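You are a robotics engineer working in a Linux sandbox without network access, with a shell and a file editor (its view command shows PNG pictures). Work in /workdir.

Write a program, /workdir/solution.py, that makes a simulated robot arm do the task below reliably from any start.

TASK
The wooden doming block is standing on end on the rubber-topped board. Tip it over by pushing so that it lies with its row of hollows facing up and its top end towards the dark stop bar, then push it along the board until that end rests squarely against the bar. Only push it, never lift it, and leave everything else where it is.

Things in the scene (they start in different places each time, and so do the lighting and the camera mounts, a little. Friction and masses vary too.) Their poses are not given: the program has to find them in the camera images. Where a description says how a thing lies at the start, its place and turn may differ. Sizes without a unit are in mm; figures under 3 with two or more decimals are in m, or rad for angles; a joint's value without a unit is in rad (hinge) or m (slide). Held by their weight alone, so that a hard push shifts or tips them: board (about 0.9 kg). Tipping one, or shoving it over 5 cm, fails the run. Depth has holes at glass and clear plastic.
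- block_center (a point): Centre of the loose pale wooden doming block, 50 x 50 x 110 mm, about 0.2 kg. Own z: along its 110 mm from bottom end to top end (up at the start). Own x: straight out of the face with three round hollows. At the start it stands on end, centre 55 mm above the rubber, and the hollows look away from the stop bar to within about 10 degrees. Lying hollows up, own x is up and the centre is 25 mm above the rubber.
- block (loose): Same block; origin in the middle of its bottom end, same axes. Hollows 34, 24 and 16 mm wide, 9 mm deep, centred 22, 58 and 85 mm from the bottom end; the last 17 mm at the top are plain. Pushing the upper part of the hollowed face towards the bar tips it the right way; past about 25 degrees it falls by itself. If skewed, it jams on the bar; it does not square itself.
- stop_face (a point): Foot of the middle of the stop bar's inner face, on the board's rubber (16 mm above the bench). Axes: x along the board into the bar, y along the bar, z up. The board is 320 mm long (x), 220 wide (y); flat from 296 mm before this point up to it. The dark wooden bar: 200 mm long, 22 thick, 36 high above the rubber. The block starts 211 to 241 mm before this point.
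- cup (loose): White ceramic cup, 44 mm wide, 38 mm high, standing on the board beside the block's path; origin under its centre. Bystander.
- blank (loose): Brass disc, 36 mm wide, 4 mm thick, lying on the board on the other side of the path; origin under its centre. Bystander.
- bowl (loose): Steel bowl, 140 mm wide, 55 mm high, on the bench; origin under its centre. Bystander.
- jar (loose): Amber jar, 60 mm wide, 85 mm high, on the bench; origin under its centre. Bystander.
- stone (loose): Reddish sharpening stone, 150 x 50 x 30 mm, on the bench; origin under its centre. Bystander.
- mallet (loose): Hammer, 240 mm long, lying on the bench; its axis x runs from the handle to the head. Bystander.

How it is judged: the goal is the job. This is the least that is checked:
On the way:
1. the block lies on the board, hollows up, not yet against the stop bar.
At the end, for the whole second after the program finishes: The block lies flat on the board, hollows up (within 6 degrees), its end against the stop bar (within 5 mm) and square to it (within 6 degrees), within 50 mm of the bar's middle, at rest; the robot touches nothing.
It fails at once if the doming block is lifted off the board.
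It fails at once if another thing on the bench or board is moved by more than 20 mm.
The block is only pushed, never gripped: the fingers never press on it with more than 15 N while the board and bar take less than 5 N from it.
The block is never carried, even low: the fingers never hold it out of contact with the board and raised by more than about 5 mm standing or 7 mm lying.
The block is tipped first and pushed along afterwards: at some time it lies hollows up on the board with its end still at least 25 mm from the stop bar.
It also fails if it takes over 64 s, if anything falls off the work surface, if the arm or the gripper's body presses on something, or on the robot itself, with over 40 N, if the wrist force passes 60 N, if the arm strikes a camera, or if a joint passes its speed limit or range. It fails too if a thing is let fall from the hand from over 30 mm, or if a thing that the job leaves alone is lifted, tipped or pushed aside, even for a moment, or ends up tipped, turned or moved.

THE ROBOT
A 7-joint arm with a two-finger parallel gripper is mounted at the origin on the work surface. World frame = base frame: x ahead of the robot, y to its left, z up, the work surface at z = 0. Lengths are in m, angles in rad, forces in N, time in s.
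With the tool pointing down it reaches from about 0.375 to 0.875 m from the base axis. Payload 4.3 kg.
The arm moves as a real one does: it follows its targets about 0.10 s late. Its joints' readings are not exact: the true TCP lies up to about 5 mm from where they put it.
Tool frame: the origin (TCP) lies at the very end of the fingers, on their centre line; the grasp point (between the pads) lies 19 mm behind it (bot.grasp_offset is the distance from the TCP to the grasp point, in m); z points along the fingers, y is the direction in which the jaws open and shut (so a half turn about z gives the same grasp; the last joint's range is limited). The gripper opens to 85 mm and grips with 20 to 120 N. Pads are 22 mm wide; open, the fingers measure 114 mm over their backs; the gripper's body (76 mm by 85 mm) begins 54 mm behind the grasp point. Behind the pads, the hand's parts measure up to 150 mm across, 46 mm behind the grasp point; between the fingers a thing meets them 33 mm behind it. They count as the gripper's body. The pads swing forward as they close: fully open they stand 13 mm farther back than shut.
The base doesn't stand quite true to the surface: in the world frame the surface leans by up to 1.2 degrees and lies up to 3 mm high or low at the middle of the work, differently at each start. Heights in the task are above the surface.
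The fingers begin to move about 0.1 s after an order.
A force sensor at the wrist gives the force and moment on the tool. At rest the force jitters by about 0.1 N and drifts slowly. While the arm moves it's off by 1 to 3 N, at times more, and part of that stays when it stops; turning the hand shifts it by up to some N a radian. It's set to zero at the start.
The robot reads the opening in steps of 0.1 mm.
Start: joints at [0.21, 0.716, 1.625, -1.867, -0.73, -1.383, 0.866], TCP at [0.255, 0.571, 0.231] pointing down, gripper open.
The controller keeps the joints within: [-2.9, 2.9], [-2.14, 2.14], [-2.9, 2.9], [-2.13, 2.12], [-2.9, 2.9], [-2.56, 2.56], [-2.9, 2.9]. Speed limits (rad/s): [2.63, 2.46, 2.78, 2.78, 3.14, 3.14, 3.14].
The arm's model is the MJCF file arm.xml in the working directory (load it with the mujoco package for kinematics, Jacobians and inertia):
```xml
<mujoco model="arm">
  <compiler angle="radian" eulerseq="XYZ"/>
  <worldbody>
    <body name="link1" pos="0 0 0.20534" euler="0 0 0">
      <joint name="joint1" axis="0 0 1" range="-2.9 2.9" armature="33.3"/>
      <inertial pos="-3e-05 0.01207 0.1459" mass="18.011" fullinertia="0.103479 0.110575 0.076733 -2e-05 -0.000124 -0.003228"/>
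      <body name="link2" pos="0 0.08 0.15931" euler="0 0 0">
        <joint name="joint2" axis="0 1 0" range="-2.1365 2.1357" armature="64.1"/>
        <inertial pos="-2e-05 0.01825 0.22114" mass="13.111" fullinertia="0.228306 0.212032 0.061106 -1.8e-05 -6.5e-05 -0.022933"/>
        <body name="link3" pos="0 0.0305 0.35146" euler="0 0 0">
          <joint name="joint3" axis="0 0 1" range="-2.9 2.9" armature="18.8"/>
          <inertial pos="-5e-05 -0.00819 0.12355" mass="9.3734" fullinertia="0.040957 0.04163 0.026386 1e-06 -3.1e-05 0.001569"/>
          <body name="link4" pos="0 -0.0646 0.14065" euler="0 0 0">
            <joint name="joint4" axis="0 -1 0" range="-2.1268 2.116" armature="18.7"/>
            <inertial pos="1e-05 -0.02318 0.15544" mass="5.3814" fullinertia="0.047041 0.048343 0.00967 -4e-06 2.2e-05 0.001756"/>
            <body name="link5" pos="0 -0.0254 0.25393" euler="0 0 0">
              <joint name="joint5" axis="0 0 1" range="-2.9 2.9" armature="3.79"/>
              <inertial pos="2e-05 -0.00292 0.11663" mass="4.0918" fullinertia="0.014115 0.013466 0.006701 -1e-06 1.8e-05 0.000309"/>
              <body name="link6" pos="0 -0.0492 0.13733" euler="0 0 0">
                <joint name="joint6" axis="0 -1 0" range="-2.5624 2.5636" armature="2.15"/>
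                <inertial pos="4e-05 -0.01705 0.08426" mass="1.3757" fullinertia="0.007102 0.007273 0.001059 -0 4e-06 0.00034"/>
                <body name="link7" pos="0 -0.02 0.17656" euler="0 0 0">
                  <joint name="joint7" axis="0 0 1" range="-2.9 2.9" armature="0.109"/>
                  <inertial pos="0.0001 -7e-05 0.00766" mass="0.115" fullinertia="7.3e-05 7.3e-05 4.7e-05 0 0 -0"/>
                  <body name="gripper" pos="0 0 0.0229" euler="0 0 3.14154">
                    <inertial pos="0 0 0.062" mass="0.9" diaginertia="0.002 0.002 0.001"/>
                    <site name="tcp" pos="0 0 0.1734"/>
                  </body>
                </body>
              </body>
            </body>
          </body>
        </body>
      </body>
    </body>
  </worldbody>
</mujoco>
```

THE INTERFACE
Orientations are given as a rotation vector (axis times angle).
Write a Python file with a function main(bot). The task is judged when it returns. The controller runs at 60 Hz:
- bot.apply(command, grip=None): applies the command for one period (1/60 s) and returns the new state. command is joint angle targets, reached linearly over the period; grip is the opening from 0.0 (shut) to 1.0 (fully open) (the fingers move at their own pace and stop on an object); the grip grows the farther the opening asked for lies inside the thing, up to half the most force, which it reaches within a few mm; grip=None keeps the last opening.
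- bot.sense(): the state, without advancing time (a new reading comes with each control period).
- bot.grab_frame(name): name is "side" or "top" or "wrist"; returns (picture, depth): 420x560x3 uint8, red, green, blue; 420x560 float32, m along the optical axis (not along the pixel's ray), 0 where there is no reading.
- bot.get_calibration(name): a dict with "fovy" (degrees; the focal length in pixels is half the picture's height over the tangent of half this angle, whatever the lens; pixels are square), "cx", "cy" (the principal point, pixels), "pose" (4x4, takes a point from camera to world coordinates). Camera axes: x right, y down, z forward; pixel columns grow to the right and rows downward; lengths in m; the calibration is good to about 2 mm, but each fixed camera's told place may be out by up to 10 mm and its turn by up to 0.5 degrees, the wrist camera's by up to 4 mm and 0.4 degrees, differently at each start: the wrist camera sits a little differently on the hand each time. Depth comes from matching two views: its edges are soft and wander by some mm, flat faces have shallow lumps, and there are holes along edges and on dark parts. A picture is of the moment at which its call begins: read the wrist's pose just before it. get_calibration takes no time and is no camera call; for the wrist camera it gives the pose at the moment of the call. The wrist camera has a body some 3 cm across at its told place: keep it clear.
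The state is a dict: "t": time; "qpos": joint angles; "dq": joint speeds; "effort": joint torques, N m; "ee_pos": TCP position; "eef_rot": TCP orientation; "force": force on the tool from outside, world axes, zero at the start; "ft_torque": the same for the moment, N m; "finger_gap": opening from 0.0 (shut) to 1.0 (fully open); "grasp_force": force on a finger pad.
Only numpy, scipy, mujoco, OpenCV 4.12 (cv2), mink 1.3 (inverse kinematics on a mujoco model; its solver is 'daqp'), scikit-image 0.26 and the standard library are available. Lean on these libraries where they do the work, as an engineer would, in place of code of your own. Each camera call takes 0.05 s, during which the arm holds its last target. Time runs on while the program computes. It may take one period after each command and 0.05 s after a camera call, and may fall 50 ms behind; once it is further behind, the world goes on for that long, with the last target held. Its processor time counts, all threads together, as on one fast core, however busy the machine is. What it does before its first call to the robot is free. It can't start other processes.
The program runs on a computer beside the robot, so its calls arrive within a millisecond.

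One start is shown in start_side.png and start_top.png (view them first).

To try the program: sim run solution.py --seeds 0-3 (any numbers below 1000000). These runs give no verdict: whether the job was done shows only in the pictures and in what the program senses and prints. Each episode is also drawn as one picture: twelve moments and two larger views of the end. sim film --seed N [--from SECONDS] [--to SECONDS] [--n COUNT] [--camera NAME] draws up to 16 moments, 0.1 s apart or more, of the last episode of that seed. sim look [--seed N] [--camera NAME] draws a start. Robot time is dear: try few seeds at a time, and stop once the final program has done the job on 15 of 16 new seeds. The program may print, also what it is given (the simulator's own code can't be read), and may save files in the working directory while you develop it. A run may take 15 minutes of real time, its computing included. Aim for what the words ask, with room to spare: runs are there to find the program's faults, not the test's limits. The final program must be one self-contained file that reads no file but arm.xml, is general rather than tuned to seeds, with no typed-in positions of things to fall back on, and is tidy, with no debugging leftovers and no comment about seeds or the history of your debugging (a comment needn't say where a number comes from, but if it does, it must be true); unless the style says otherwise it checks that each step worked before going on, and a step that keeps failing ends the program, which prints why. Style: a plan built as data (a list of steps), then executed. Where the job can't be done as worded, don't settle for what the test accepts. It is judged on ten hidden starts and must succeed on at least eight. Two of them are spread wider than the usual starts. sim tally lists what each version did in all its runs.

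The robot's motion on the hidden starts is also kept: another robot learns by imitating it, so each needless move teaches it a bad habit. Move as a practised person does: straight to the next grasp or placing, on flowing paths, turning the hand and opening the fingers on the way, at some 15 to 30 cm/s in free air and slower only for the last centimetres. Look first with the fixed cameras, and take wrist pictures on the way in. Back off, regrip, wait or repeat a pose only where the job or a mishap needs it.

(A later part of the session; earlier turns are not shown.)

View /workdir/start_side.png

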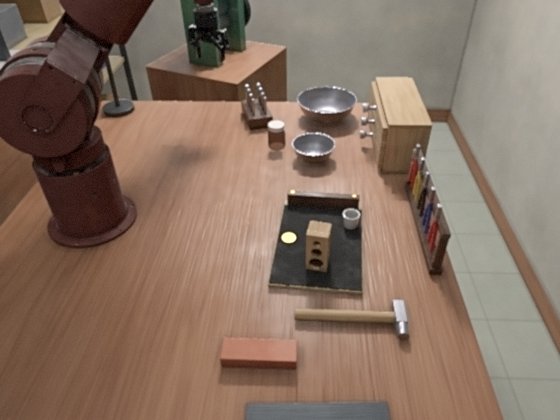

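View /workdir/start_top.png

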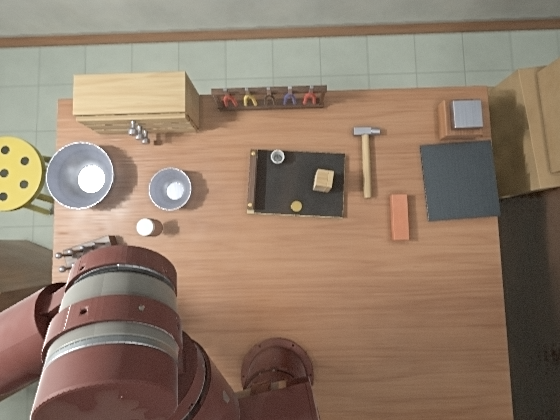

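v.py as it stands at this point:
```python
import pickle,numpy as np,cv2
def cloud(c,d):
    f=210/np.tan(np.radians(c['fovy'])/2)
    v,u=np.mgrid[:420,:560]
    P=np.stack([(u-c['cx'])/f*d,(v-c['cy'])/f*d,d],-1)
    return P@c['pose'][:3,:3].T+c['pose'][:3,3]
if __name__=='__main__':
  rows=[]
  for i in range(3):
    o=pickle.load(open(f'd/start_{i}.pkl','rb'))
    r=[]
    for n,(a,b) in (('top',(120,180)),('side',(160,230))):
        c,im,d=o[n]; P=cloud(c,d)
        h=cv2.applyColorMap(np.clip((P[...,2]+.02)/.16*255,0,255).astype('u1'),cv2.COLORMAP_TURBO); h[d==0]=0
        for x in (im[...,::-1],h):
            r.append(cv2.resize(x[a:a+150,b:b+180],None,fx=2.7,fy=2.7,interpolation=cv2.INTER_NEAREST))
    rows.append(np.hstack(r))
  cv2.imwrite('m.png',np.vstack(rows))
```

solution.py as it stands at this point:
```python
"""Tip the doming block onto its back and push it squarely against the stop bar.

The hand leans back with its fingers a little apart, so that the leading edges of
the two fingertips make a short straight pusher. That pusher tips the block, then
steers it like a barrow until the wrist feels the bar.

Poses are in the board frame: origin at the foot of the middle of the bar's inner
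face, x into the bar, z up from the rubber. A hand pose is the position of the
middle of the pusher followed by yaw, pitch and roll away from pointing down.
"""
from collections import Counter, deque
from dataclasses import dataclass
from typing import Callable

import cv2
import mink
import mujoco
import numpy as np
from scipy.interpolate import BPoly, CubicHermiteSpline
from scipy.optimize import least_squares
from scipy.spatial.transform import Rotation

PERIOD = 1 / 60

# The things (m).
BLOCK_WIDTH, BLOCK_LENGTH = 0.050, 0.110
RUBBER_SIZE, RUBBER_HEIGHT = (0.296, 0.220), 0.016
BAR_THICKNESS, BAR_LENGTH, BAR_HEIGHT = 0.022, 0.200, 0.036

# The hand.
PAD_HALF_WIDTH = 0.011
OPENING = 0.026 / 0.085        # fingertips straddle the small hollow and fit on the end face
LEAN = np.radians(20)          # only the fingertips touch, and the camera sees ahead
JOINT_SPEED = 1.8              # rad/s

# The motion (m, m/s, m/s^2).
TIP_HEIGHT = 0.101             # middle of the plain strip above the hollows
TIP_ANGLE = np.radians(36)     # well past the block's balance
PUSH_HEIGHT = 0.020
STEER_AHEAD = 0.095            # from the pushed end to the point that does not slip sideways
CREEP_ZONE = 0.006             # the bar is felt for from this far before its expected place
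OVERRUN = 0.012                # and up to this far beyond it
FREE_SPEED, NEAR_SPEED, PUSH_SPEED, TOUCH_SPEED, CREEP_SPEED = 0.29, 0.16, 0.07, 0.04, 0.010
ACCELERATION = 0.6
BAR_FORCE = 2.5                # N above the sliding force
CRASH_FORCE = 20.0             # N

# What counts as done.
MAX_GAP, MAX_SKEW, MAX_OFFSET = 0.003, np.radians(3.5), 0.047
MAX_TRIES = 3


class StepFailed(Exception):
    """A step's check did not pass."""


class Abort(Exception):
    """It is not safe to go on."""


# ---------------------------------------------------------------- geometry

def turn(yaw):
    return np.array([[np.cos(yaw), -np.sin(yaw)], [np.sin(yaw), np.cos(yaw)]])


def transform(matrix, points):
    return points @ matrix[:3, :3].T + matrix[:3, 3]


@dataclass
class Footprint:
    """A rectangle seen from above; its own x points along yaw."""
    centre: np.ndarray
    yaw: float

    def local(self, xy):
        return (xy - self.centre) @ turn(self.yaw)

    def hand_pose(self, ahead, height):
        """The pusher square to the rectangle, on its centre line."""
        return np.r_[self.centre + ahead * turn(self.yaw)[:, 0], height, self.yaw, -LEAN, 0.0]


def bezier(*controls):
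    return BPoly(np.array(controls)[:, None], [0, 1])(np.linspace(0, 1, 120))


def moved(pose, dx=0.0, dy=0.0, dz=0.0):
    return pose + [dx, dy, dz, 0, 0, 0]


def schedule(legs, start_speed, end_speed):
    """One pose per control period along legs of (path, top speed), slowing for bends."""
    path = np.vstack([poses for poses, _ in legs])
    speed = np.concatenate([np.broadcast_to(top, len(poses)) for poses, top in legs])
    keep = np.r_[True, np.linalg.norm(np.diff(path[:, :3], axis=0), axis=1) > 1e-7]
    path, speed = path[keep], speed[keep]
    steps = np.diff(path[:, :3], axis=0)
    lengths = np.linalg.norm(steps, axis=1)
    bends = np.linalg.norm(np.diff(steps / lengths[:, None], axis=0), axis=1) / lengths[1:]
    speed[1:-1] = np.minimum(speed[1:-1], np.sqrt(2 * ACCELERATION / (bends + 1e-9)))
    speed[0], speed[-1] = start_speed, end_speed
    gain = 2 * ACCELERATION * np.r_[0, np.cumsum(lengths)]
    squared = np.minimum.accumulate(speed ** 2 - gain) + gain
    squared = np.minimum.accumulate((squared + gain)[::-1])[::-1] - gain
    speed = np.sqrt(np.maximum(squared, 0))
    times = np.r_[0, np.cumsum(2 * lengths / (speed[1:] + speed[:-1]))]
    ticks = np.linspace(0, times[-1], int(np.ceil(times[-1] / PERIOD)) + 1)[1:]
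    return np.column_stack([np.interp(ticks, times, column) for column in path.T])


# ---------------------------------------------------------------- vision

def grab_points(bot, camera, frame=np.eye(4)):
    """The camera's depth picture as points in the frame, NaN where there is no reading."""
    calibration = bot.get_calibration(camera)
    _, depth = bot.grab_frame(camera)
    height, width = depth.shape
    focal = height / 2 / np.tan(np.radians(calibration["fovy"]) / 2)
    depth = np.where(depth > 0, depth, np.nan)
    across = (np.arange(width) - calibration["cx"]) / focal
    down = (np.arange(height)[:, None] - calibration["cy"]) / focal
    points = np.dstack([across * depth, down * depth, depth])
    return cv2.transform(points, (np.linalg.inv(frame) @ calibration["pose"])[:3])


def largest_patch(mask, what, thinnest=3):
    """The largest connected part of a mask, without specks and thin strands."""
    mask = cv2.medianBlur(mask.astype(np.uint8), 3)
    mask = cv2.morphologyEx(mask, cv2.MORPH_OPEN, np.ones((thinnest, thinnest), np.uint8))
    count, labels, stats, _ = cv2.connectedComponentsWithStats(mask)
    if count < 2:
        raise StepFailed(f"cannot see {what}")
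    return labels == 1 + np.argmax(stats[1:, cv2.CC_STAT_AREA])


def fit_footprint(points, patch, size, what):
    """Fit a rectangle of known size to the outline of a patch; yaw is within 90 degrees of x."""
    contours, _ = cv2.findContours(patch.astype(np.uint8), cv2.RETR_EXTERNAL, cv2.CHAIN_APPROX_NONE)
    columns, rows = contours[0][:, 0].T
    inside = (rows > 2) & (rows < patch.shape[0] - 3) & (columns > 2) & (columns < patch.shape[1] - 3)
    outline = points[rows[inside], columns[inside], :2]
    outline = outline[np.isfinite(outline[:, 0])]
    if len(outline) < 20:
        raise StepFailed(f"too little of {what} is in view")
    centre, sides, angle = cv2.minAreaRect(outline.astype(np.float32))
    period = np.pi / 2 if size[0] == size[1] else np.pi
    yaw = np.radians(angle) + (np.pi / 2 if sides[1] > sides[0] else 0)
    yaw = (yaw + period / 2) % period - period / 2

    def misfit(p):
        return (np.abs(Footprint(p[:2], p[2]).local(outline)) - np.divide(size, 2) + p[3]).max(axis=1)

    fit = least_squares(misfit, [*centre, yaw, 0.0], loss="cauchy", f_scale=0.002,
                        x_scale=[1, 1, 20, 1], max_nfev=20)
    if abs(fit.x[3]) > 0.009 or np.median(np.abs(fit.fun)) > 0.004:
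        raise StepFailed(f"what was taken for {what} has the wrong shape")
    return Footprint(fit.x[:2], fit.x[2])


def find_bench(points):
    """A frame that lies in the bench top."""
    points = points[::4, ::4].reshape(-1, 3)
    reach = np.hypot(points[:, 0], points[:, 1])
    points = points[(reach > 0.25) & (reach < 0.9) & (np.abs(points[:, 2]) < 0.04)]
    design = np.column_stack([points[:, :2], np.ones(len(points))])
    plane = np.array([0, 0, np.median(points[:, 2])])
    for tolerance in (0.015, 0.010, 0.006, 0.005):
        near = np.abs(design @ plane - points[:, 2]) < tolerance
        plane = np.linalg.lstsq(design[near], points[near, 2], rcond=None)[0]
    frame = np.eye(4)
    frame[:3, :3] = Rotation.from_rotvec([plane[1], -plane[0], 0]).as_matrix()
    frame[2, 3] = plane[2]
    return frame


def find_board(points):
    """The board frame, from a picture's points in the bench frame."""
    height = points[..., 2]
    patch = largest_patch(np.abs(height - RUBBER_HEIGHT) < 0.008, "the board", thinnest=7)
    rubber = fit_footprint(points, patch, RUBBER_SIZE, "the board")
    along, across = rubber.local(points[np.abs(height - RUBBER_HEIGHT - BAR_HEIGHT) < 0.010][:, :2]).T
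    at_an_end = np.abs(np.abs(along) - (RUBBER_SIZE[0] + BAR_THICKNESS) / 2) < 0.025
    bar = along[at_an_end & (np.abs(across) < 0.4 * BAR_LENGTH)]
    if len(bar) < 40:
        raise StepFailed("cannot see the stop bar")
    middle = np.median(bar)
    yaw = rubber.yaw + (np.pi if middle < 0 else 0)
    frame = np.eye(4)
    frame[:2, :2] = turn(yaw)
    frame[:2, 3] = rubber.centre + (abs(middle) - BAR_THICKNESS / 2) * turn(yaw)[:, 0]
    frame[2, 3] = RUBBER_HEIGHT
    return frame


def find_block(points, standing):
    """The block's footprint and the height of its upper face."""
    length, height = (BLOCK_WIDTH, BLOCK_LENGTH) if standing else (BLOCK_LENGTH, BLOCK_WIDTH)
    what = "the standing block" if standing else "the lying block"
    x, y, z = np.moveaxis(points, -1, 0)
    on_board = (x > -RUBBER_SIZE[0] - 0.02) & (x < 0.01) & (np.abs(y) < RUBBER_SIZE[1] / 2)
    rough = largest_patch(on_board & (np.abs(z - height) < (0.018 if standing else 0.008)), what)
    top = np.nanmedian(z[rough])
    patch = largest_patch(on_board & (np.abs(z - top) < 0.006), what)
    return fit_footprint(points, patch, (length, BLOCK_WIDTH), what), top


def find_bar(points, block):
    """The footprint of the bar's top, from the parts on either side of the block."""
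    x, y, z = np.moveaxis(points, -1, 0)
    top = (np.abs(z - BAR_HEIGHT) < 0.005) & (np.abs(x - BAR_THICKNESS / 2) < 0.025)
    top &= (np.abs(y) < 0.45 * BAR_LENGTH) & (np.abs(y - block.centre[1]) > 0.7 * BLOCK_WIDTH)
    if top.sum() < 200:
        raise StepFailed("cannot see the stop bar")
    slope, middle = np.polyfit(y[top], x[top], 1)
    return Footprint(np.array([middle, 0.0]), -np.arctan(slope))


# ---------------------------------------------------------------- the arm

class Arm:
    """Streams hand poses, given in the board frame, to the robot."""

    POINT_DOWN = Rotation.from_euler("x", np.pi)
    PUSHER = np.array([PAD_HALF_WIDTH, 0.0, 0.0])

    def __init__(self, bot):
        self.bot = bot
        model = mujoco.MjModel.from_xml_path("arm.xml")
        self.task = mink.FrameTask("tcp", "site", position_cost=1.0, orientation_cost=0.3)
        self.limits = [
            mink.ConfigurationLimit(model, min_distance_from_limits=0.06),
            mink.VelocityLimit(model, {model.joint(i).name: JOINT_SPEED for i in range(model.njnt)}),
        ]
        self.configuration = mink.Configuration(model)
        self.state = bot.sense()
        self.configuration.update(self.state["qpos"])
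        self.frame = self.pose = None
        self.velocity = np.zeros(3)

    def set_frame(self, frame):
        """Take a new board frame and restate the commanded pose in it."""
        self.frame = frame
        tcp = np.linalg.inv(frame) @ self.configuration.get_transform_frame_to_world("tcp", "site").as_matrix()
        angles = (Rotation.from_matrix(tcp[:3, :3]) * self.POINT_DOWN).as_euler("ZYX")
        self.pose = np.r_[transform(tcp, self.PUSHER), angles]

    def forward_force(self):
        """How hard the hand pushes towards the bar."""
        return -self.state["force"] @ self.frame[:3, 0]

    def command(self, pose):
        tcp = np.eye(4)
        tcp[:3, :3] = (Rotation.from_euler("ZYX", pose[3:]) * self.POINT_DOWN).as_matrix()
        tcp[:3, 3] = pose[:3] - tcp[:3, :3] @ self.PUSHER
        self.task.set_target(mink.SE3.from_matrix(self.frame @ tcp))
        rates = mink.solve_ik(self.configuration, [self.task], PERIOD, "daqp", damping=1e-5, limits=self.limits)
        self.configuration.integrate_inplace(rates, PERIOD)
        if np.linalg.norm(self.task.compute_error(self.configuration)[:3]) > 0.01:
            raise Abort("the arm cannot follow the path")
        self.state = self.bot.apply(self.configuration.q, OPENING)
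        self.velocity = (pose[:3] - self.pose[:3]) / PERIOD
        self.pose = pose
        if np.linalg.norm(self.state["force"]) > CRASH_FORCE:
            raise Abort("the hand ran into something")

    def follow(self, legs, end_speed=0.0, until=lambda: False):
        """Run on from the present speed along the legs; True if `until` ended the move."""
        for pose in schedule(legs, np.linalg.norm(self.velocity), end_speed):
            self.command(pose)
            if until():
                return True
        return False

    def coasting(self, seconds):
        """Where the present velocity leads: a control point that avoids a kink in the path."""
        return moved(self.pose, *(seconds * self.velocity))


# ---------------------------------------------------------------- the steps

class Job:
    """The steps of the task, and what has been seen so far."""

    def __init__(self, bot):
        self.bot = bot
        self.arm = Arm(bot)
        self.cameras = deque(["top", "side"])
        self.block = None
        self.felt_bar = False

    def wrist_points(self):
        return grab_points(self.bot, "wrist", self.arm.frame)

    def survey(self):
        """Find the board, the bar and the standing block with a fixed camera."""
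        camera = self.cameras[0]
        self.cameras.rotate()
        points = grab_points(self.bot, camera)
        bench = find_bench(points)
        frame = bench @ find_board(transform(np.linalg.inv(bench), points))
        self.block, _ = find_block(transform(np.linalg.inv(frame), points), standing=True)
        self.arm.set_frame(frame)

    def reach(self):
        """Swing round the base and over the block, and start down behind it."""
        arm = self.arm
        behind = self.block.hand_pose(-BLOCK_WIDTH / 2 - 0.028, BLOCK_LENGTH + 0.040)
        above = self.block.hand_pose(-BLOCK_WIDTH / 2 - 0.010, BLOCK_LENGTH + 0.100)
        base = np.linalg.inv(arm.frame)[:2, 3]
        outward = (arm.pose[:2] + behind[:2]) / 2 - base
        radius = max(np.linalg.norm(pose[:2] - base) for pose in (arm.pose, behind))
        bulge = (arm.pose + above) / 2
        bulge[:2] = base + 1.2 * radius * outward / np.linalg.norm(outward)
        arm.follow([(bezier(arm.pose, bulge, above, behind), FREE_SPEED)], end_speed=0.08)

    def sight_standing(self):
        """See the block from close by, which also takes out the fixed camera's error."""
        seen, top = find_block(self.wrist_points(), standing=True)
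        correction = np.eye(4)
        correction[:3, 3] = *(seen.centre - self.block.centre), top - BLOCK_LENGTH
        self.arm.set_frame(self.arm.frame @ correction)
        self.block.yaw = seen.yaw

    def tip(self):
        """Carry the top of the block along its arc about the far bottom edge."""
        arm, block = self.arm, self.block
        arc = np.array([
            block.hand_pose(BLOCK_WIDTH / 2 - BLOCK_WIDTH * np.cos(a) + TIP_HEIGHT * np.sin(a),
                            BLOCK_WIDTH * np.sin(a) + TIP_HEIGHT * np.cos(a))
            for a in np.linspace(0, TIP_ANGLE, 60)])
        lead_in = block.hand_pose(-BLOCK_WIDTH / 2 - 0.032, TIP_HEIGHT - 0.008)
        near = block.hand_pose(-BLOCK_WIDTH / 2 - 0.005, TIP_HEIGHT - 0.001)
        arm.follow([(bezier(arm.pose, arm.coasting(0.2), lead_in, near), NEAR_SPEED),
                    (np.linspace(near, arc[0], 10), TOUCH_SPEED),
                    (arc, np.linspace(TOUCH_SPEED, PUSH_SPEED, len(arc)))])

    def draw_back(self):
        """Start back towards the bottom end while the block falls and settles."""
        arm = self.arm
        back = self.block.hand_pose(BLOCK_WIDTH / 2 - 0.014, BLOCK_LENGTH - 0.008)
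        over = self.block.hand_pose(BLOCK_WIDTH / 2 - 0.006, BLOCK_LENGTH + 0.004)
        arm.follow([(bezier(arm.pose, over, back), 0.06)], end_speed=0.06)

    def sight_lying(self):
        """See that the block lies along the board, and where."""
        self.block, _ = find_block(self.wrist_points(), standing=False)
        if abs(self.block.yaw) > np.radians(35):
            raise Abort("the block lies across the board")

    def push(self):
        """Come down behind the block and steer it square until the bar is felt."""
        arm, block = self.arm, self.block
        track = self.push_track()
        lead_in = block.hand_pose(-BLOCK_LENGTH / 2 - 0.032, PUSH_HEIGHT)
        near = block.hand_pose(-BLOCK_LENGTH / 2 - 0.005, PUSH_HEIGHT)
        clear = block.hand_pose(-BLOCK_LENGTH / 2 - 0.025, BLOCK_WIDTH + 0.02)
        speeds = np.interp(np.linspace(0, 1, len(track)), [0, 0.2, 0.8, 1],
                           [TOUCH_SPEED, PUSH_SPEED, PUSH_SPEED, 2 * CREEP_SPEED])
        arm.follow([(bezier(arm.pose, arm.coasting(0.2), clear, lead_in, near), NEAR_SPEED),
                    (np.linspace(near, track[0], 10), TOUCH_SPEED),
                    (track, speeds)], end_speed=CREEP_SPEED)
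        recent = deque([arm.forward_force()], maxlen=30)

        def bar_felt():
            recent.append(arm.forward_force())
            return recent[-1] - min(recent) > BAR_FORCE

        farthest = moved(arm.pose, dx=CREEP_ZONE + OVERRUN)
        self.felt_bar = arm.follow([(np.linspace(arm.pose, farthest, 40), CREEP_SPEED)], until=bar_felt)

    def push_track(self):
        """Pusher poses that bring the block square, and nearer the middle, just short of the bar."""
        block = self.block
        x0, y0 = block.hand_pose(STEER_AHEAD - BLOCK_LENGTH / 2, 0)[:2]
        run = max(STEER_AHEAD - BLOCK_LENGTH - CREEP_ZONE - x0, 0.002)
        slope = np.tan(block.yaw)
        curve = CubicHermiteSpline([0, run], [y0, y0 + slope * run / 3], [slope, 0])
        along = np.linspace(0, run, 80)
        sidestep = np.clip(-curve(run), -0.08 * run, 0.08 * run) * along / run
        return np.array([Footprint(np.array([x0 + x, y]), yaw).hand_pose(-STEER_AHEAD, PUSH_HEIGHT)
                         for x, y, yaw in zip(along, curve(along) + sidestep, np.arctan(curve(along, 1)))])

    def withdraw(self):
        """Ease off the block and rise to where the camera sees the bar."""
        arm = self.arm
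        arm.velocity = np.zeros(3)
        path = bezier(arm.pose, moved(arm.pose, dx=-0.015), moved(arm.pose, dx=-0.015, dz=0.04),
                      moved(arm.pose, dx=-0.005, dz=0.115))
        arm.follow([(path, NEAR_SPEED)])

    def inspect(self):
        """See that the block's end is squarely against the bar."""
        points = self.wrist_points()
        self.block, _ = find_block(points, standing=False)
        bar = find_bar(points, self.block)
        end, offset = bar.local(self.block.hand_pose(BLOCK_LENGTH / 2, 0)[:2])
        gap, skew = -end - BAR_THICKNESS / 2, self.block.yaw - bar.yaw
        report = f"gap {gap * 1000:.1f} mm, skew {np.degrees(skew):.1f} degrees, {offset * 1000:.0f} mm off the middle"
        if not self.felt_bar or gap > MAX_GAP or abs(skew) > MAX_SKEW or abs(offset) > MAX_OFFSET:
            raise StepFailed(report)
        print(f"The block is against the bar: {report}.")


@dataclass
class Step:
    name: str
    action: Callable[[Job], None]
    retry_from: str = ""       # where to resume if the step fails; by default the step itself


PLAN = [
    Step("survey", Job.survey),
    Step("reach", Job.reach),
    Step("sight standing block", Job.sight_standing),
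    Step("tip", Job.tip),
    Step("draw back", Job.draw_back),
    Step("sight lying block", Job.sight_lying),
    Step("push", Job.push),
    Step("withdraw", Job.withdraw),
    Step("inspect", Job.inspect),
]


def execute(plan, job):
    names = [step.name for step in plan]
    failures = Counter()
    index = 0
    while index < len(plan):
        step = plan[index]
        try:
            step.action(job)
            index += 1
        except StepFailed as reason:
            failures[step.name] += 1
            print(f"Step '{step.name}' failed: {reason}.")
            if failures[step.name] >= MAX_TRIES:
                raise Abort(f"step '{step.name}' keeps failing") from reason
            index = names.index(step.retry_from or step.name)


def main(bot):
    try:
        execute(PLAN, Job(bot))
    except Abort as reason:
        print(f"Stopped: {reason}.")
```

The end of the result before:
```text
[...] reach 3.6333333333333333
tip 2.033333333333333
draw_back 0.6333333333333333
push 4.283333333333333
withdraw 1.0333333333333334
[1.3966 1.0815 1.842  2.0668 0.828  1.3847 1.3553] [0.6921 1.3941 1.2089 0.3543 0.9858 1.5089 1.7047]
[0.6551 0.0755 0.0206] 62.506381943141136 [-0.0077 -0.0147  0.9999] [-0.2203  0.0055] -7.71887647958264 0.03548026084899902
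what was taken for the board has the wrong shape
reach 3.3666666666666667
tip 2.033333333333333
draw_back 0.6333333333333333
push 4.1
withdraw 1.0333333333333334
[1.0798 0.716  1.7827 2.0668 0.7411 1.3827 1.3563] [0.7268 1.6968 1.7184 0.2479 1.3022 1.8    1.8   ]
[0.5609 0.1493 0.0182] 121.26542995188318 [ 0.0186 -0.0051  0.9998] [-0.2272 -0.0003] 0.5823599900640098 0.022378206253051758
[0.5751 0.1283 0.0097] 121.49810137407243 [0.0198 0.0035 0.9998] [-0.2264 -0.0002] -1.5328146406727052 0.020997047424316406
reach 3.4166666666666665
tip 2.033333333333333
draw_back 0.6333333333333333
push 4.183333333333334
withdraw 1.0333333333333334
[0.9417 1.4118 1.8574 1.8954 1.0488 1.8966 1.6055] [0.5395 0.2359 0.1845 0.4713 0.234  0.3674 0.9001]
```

```bash
cd /workdir; python - <<'E'
s=open('solution.py').read()
a=s.index("        base = np.linalg.inv(arm.frame)"); b=s.index("    def sight_standing")
s=s[:a]+'''        base = np.linalg.inv(arm.frame)[:2, 3]
        middle = (arm.pose + above) / 2
        path = bezier(arm.pose, middle, above, behind)
        # Bow the path out to an arc, or the elbow would have to fold up completely.
        spokes = path[:, :2] - base
        radii = np.linalg.norm(spokes, axis=1)
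        first, last = spokes[0], spokes[-1]
        swept = np.arctan2(spokes @ [-first[1], first[0]], spokes @ first)
        arc = radii[0] + (radii[-1] - radii[0]) * swept / swept[-1]
        path[:, :2] = base + spokes * (arc / radii)[:, None]
        arm.follow([(path, FREE_SPEED)], end_speed=0.08)

'''+s[b:]
s=s.replace("        first, last = spokes[0], spokes[-1]\n","        first = spokes[0]\n")
open('solution.py','w').write(s)
E
cat > t2.py <<'E'
import pickle,numpy as np,itertools
import solution as S
np.set_printoptions(precision=2,suppress=True,linewidth=150)
o=pickle.load(open('d/start_0.pkl','rb'))
class B:
    def __init__(s): s.Q=[]
    def sense(s): return o['s']
    def apply(s,q,g): s.Q.append(q); return o['s']
for cx,cy,yaw in itertools.product((.53,.6,.7),(-.15,.15),(48,90,132)):
    b=B(); j=S.Job(b); F=np.eye(4); F[:2,:2]=S.turn(np.radians(yaw)); F[:2,3]=np.array([cx,cy])+.136*F[:2,0];F[2,3]=.016
    j.arm.set_frame(F); j.block=S.Footprint(np.array([-.23,0.]),0.)
    try:
        for st in (j.reach,j.tip,j.draw_back): st()
        j.block=S.Footprint(j.block.hand_pose(.08,0)[:2],j.block.yaw)
        for st in (j.push,j.withdraw): st()
        e=''
    except S.Abort as x: e=st.__name__
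    Q=np.array(b.Q); print(cx,cy,yaw,abs(Q).max(0),abs(np.diff(Q,axis=0)).max(0)*60,Q[-1],e)
E
python t2.py
```

```text
0.53 -0.15 48 [1.31 0.72 1.75 2.07 0.73 1.38 1.56] [0.7  1.69 1.69 0.3  1.23 1.8  1.71] [-0.73  0.44  0.48 -1.96  0.19 -0.65 -1.29] 
0.53 -0.15 90 [1.57 1.39 1.94 2.07 1.02 1.69 1.33] [0.64 1.53 1.38 0.27 0.84 1.8  0.64] [-1.3   0.68  1.39 -2.01 -0.38 -1.   -1.33] 
0.53 -0.15 132 [1.3  1.43 1.94 2.   1.07 2.02 1.94] [0.6  0.22 0.22 0.51 0.29 0.36 0.93] [-1.3   1.26  1.94 -1.93 -0.78 -1.78 -1.5 ] 
0.53 0.15 48 [0.62 0.83 1.74 2.07 1.28 1.38 2.01] [0.86 1.78 1.8  0.5  1.37 1.8  1.74] [ 0.62  0.69 -0.59 -1.75  0.95 -0.73 -1.36] 
0.53 0.15 90 [1.03 0.72 1.8  2.07 0.75 1.38 1.39] [0.77 1.47 1.33 0.34 1.08 1.61 1.8 ] [-0.43  0.46  0.82 -2.01  0.   -0.69 -1.25] 
0.53 0.15 132 [0.91 1.41 1.93 2.07 1.03 1.79 1.39] [0.68 1.35 1.16 0.36 0.65 1.58 1.  ] [-0.81  0.85  1.59 -2.01 -0.54 -1.19 -1.3 ] 
0.6 -0.15 48 [1.51 0.73 1.77 2.07 0.75 1.38 1.12] [0.64 1.21 1.17 0.24 0.88 1.33 1.32] [-0.97  0.54  0.92 -1.94 -0.21 -0.67 -0.86] 
0.6 -0.15 90 [1.41 1.38 1.88 1.96 1.05 1.71 1.27] [0.59 0.21 0.22 0.28 0.27 0.25 0.66] [-1.33  1.21  1.88 -1.9  -0.86 -1.51 -0.89] 
0.6 -0.15 132 [1.17 1.42 1.85 1.89 1.14 2.08 2.15] [0.54 0.2  0.17 0.77 0.32 0.38 1.13] [-1.17  1.25  1.85 -1.71 -0.85 -1.81 -1.6 ] 
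0.6 0.15 48 [0.28 0.76 1.74 2.07 0.73 1.38 1.39] [0.78 1.73 1.8  0.4  1.3  1.8  1.73] [ 0.28  0.59 -0.09 -1.72  0.46 -0.6  -0.98] 
0.6 0.15 90 [1.19 1.05 1.85 2.07 0.87 1.38 0.86] [0.68 0.78 0.71 0.25 0.62 0.97 1.28] [-0.82  0.78  1.5  -2.02 -0.63 -0.92 -0.65] 
0.6 0.15 132 [0.8  1.41 1.89 1.92 1.06 1.86 1.54] [0.6  0.26 0.2  0.53 0.25 0.43 1.05] [-0.79  1.25  1.89 -1.83 -0.85 -1.63 -1.12] 
0.7 -0.15 48 [1.58 1.24 1.84 2.02 1.21 1.38 0.87] [0.57 0.23 0.26 0.14 0.32 0.18 0.41] [-1.23  1.09  1.69 -1.85 -1.01 -1.21 -0.2 ] 
0.7 -0.15 90 [1.17 1.38 1.76 1.88 1.06 1.78 1.41] [0.51 0.19 0.16 0.46 0.2  0.27 0.72] [-1.12  1.23  1.76 -1.57 -0.92 -1.57 -1.03] 
0.7 -0.15 132 [0.64 1.27 1.87 1.87 1.45 2.11 2.14] [1.21 0.52 1.8  1.8  1.8  0.97 1.8 ] [-0.55  1.27  1.87 -0.42 -1.45 -2.11 -2.14] reach
0.7 0.15 48 [0.65 0.8  1.75 2.07 0.77 1.38 0.87] [0.66 1.45 1.52 0.25 1.07 1.64 1.48] [-0.19  0.62  0.57 -1.69 -0.23 -0.62 -0.43] 
0.7 0.15 90 [1.02 1.33 1.82 1.93 1.14 1.49 0.86] [0.57 0.27 0.19 0.27 0.24 0.2  0.73] [-0.78  1.19  1.76 -1.74 -0.97 -1.38 -0.56] 
0.7 0.15 132 [0.63 1.42 1.78 1.87 1.17 2.03 1.95] [0.47 0.23 0.14 1.28 0.45 0.53 1.44] [-0.63  1.26  1.78 -1.45 -0.93 -1.74 -1.34]
```

```bash
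cd /workdir; python - <<'E'
s=open('solution.py').read()
s=s.replace('''        self.limits = [''','''        self.posture = mink.PostureTask(model, cost=0.01 * (np.arange(model.nv) == ELBOW_SWIVEL))
        self.limits = [''')
s=s.replace('''        rates = mink.solve_ik(self.configuration, [self.task], PERIOD, "daqp", damping=1e-5, limits=self.limits)
''','''        travel = pose[:3] - self.pose[:3]
        posture = self.configuration.q
        posture[ELBOW_SWIVEL] += (ELBOW_RAISED - posture[ELBOW_SWIVEL]) * np.linalg.norm(travel) / ELBOW_TRAVEL
        self.posture.set_target(posture)
        rates = mink.solve_ik(self.configuration, [self.task, self.posture], PERIOD, "daqp",
                              damping=1e-7, limits=self.limits)
''').replace("self.velocity = (pose[:3] - self.pose[:3]) / PERIOD","self.velocity = travel / PERIOD")
s=s.replace('''JOINT_SPEED = 1.8              # rad/s
''','''JOINT_SPEED = 1.8              # rad/s
ELBOW_SWIVEL = 2               # index of the joint that swings the elbow out sideways
ELBOW_RAISED = 0.6             # its preferred angle, which leaves the other joints room
ELBOW_TRAVEL = 0.35            # hand travel over which it makes most of the way there
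''')
open('solution.py','w').write(s)
E
sed -i 's/(.53,.6,.7)/(.53,.6,.68)/' t2.py; python t2.py
```

```text
0.53 -0.15 48 [1.23 0.71 1.62 2.07 0.73 1.38 1.57] [0.59 0.54 0.69 0.16 0.43 0.67 0.76] [-0.77  0.44  0.54 -1.98  0.16 -0.64 -1.25] 
0.53 -0.15 90 [1.02 0.81 1.62 1.89 0.73 1.38 1.99] [0.41 0.45 0.68 0.26 0.38 0.58 1.04] [-0.79  0.55  0.61 -1.8   0.04 -0.97 -1.84] 
0.53 -0.15 132 [0.72 0.96 1.62 1.87 0.73 1.63 2.46] [0.31 0.39 0.68 0.55 0.35 0.52 1.29] [-0.69  0.64  0.61 -1.66 -0.13 -1.22 -2.37] 
0.53 0.15 48 [0.37 0.71 1.62 2.07 1.19 1.38 1.95] [0.72 0.72 1.8  0.34 1.05 0.88 1.65] [ 0.11  0.42  0.18 -2.    0.26 -0.44 -0.79] 
0.53 0.15 90 [0.7  0.71 1.62 2.05 0.73 1.38 1.62] [0.49 0.57 0.69 0.19 0.47 0.74 1.15] [-0.29  0.46  0.63 -1.95  0.11 -0.71 -1.37] 
0.53 0.15 132 [0.44 0.85 1.62 1.89 0.73 1.38 2.06] [0.31 0.45 0.69 0.41 0.4  0.62 1.46] [-0.23  0.57  0.63 -1.76 -0.01 -1.04 -1.96] 
0.6 -0.15 48 [1.12 0.72 1.62 1.98 0.73 1.38 1.42] [0.53 0.49 0.68 0.14 0.39 0.61 0.74] [-0.76  0.53  0.61 -1.84  0.02 -0.69 -1.08] 
0.6 -0.15 90 [0.92 0.89 1.62 1.87 0.73 1.38 1.93] [0.37 0.4  0.69 0.31 0.34 0.52 1.01] [-0.72  0.65  0.61 -1.6  -0.02 -1.05 -1.76] 
0.6 -0.15 132 [0.63 1.15 1.62 1.87 0.73 1.89 2.51] [0.27 0.49 0.69 0.98 0.31 0.63 1.24] [-0.62  0.75  0.61 -1.43 -0.17 -1.34 -2.33] 
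0.6 0.15 48 [0.21 0.71 1.62 2.07 0.73 1.38 1.39] [0.31 0.62 1.22 0.25 0.71 0.77 1.25] [-0.07  0.48  0.41 -1.91  0.   -0.48 -0.57] 
0.6 0.15 90 [0.64 0.75 1.62 1.93 0.73 1.38 1.55] [0.43 0.49 0.69 0.19 0.4  0.65 1.09] [-0.28  0.57  0.63 -1.76  0.02 -0.81 -1.33] 
0.6 0.15 132 [0.35 0.96 1.62 1.87 0.73 1.51 2.07] [0.27 0.39 0.69 0.6  0.33 0.53 1.38] [-0.21  0.69  0.63 -1.54 -0.07 -1.16 -1.94] 
0.68 -0.15 48 [1.01 0.82 1.62 1.89 0.73 1.38 1.29] [0.47 0.44 0.68 0.14 0.34 0.55 0.74] [-0.68  0.65  0.61 -1.62 -0.08 -0.79 -0.99] 
0.68 -0.15 90 [0.79 1.   1.62 1.87 0.73 1.48 1.88] [0.33 0.35 0.69 0.46 0.3  0.47 0.98] [-0.63  0.78  0.61 -1.34 -0.08 -1.18 -1.7 ] 
0.68 -0.15 132 [0.48 1.18 1.62 1.87 0.87 1.99 2.24] [1.3  0.75 1.8  1.8  1.8  1.32 1.18] [-0.48  1.18  1.22 -0.34 -0.87 -1.99 -2.24] reach
0.68 0.15 48 [0.54 0.78 1.62 2.07 0.73 1.38 0.86] [0.49 0.52 0.69 0.2  0.84 0.67 0.82] [-0.2   0.59  0.58 -1.75 -0.22 -0.59 -0.42] 
0.68 0.15 90 [0.56 0.86 1.62 1.87 0.73 1.38 1.5 ] [0.36 0.4  0.68 0.29 0.33 0.55 1.04] [-0.25  0.7   0.63 -1.51 -0.06 -0.94 -1.3 ] 
0.68 0.15 132 [0.23 1.17 1.62 1.87 0.73 1.83 2.15] [0.22 0.61 0.68 1.24 0.26 0.82 1.28] [-0.17  0.83  0.62 -1.24 -0.13 -1.33 -1.94]
```

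```bash
cd /workdir; cat solution.py wrap.txt > dev.py; sim run dev.py --seeds 2; ls pics
```

```text
seed 2: ran (12.15 s)
  peaks (forces smoothed over 0.04 s; joint_speed as a share of its limit): {'wrist_N': 10.06, 'joint_speed': 0.25}
  printed:
     0.05 survey: block [-220.3    5.5] -7.7 frame [655.1  75.5  20.6] 62.5 hand [268.7 584.4 205.9]
     3.50 sight standing block: block [-220.3    5.5] -8.7 frame [649.3  70.1  18.7] 62.5 hand [-265.3    9.9  151.8]
     6.22 sight lying block: block [-143.1   -5.8] -9.1 frame [649.3  70.1  18.7] 62.5 hand [-209.4    3.8  102. ]
     9.77 push: block [-143.1   -5.8] -9.1 frame [649.3  70.1  18.7] 62.5 hand [-103.5  -10.    20. ]
    The block is against the bar: gap -1.9 mm, skew 2.0 degrees, -9 mm off the middle.
    10.85 inspect: block [-50.9  -9.3] 0.2 frame [649.3  70.1  18.7] 62.5 hand [-108.5  -10.   135. ]
    d/run_23693550.pkl
seed 2 drawn, picture: /workdir/pics/film_4_2.png
1 run
film_4_2.png
look_1.png
look_2.png
look_3.png
look_4.png
look_5.png
look_6.png
look_7.png
look_8.png
```

View /workdir/pics/film_4_2.png

```bash
cd /workdir; python -c "import matplotlib" ; cat > show.py <<'E'
import pickle,sys,numpy as np,cv2
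from v import cloud
import solution as S
from scipy.spatial.transform import Rotation as R
def plot(t,ys,lo,hi,w=1680,h=260):
    im=np.full((h,w,3),255,'u1')
    for g in np.linspace(lo,hi,11): y=int((hi-g)/(hi-lo)*(h-1)); cv2.line(im,(0,y),(w,y),(220,)*3); cv2.putText(im,'%.3g'%g,(0,y),0,.4,(0,0,0))
    for g in range(int(t[-1])+1): x=int(g/t[-1]*w); cv2.line(im,(x,0),(x,h),(220,)*3); cv2.putText(im,str(g),(x,h-3),0,.4,(0,0,0))
    for y,c in zip(ys,[(0,0,255),(0,160,0),(255,0,0)]): cv2.polylines(im,[np.c_[t/t[-1]*w,(hi-y)/(hi-lo)*h].astype('i4')],False,c)
    return im
o=pickle.load(open(sys.argv[1],'rb')); F=o['ev'][-1][2]
A=[];Bm=[]
for n,t,c,im,d in [f for f in o['fr'] if f[0]=='wrist'][-3:]:
    P=S.transform(np.linalg.inv(F),cloud(c,d)); h=cv2.applyColorMap(np.clip((P[...,2]+.02)/.14*255,0,255).astype('u1'),cv2.COLORMAP_TURBO); h[d==0]=0
    A.append(im[...,::-1]);Bm.append(h)
t=np.array([s['t'] for _,s in o['log']]); f=np.array([s['force'] for _,s in o['log']])@F[:3,:3]
p=S.transform(np.linalg.inv(F),np.array([s['ee_pos'] for _,s in o['log']]))
v=np.linalg.norm(np.gradient(p,t,axis=0),axis=1)
cv2.imwrite('m.png',np.vstack([np.hstack(A),np.hstack(Bm),plot(t,(-f).T,-4,16),plot(t,[v],0,.4)]))
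if len(sys.argv)>2:
    import mujoco
    m=mujoco.MjModel.from_xml_path('arm.xml');d=mujoco.MjData(m)
    for i in range(len(t)):
        if float(sys.argv[2])<t[i]<float(sys.argv[3]) and i%2==0:
            d.qpos[:]=o['log'][i][0];mujoco.mj_kinematics(m,d)
            print('%.2f'%t[i],np.round(S.transform(np.linalg.inv(F),d.site_xpos[0])*1000,1),np.round(p[i]*1000,1),np.round(-f[i],2))
E
python show.py d/run_23693550.pkl 8.4 10.2
```

View /workdir/m.png

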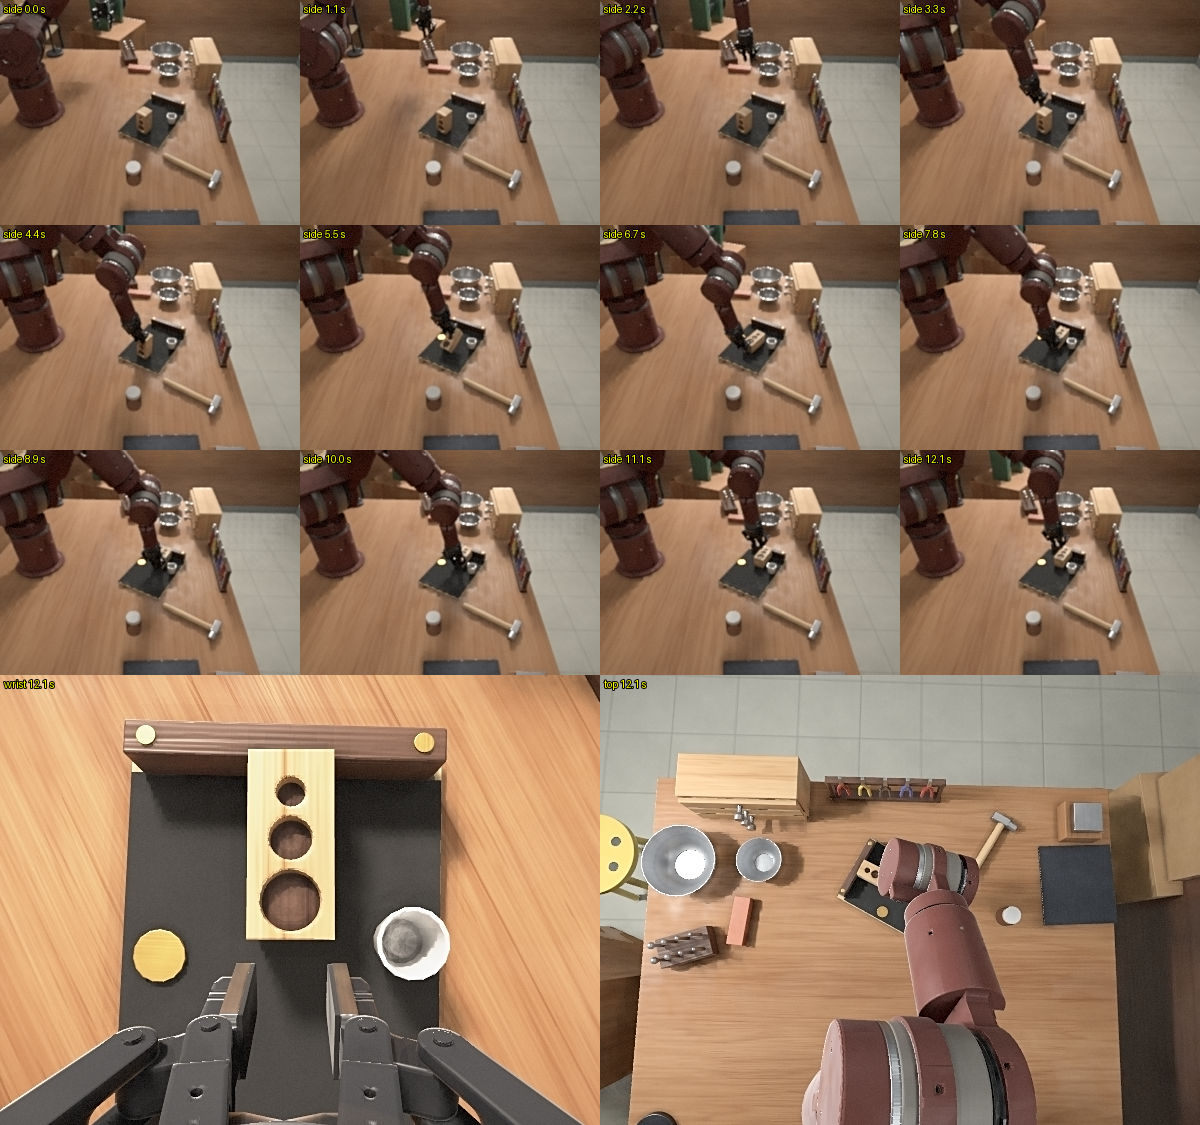

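```text
8.43 [-127.9  -10.1   16.2] [-129.1   -9.7   16.4] [ 5.74  1.58 -6.12]
8.47 [-127.2  -10.1   16.2] [-128.6   -9.6   16.4] [ 6.1   1.81 -6.76]
8.50 [-126.6  -10.    16.2] [-128.    -9.5   16.4] [ 5.65  1.44 -5.74]
8.53 [-126.1  -10.    16.2] [-127.6   -9.4   16.4] [ 5.78  1.31 -6.38]
8.57 [-125.7  -10.    16.2] [-127.1   -9.3   16.4] [ 6.23  1.21 -6.28]
8.60 [-125.4  -10.    16.2] [-126.6   -9.2   16.4] [ 6.01  1.26 -6.03]
8.63 [-125.1  -10.    16.2] [-126.2   -9.1   16.4] [ 6.04  1.2  -6.04]
8.67 [-124.7  -10.    16.2] [-125.9   -9.1   16.4] [ 5.77  1.08 -6.12]
8.70 [-124.4  -10.    16.2] [-125.5   -9.    16.4] [ 6.04  0.97 -6.23]
8.73 [-124.1  -10.    16.2] [-125.3   -9.    16.4] [ 6.15  1.1  -6.04]
8.77 [-123.7  -10.    16.2] [-125.    -9.    16.4] [ 6.5   0.79 -6.44]
8.80 [-123.4  -10.    16.2] [-124.7   -9.    16.3] [ 5.7   1.04 -5.67]
8.83 [-123.1  -10.    16.2] [-124.5   -8.9   16.3] [ 6.14  0.99 -6.17]
8.87 [-122.8  -10.    16.2] [-124.2   -8.9   16.3] [ 6.04  0.93 -6.63]
8.90 [-122.4  -10.    16.2] [-123.9   -8.9   16.3] [ 6.    1.01 -6.61]
8.93 [-122.1  -10.    16.2] [-123.6   -8.9   16.3] [ 6.1   0.94 -6.53]
8.97 [-121.8  -10.    16.2] [-123.2   -8.8   16.3] [ 6.2   0.84 -6.45]
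9.00 [-121.4  -10.    16.2] [-122.9   -8.8   16.3] [ 6.2   0.66 -6.69]
9.03 [-121.1  -10.    16.2] [-122.6   -8.8   16.3] [ 6.24  0.62 -6.42]
9.07 [-120.8  -10.    16.2] [-122.3   -8.8   16.3] [ 6.22  0.83 -6.56]
9.10 [-120.4  -10.    16.2] [-121.9   -8.7   16.3] [ 6.1   0.67 -6.71]
9.13 [-120.1  -10.    16.2] [-121.6   -8.7   16.3] [ 6.42  0.83 -6.45]
9.17 [-119.8  -10.    16.2] [-121.3   -8.7   16.3] [ 6.65  0.96 -6.61]
9.20 [-119.4  -10.    16.2] [-120.9   -8.6   16.3] [ 6.35  0.79 -6.46]
9.23 [-119.1  -10.    16.2] [-120.6   -8.6   16.3] [ 6.38  0.78 -6.73]
9.27 [-118.8  -10.    16.2] [-120.3   -8.6   16.3] [ 6.55  0.88 -6.66]
9.30 [-118.5  -10.    16.2] [-120.    -8.5   16.3] [ 6.62  0.91 -6.86]
9.33 [-118.1  -10.    16.2] [-119.6   -8.5   16.3] [ 6.56  0.85 -6.97]
9.37 [-117.8  -10.    16.2] [-119.3   -8.5   16.3] [ 5.08  0.59 -5.34]
9.40 [-117.5  -10.    16.2] [-119.    -8.4   16.3] [ 5.47  0.63 -5.83]
9.43 [-117.1  -10.    16.2] [-118.6   -8.4   16.3] [ 5.51  0.84 -6.23]
9.47 [-116.8  -10.    16.2] [-118.3   -8.3   16.3] [ 6.02  0.8  -6.41]
9.50 [-116.5  -10.    16.2] [-118.    -8.3   16.3] [ 6.46  0.75 -6.52]
9.53 [-116.1  -10.    16.2] [-117.7   -8.3   16.3] [ 6.59  0.73 -6.74]
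9.57 [-115.8  -10.    16.2] [-117.3   -8.2   16.3] [ 6.43  0.72 -6.71]
9.60 [-115.5  -10.    16.2] [-117.    -8.2   16.3] [ 6.53  0.7  -6.59]
9.63 [-115.1  -10.    16.2] [-116.7   -8.2   16.3] [ 6.4   0.61 -6.81]
9.67 [-114.8  -10.    16.2] [-116.4   -8.2   16.3] [ 6.02  0.63 -6.84]
9.70 [-114.5  -10.    16.2] [-116.    -8.1   16.3] [ 6.26  0.82 -6.87]
9.73 [-114.2  -10.    16.2] [-115.7   -8.1   16.3] [ 6.36  0.78 -6.8 ]
9.77 [-113.8  -10.    16.2] [-115.4   -8.1   16.3] [ 8.28  0.67 -7.59]
9.80 [-114.2  -10.    16.2] [-115.1   -8.1   16.3] [ 6.87  0.48 -7.37]
9.83 [-115.1  -10.    16.3] [-114.9   -8.1   16.2] [ 7.11  0.41 -7.83]
9.87 [-116.7  -10.    16.8] [-114.8   -8.1   16.2] [ 6.2   0.17 -6.73]
9.90 [-118.6  -10.    18. ] [-114.9   -8.1   16.2] [ 5.1   0.18 -4.68]
9.93 [-120.5  -10.    20.1] [-114.9   -8.1   16.2] [ 4.    0.13 -3.83]
9.97 [-122.2  -10.    23.3] [-115.2   -8.2   16.3] [ 0.56 -0.25 -0.19]
10.00 [-123.5  -10.    27.3] [-115.9   -8.5   16.8] [-0.08  0.17  0.17]
10.03 [-124.5  -10.    32. ] [-117.    -8.2   18. ] [-0.58  0.16  0.43]
10.07 [-125.2  -10.    37.3] [-118.4   -7.    20.1] [0.25 0.38 0.42]
10.10 [-125.6  -10.    42.5] [-120.1   -5.6   23.4] [0.46 0.65 1.45]
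10.13 [-125.7  -10.    47.8] [-121.8   -4.6   27.9] [0.98 0.   0.98]
10.17 [-125.8  -10.    53. ] [-123.4   -4.4   33.5] [0.73 0.01 0.6 ]
Traceback (most recent call last):
  File "<string>", line 1, in <module>
    import matplotlib
ModuleNotFoundError: No module named 'matplotlib'
```

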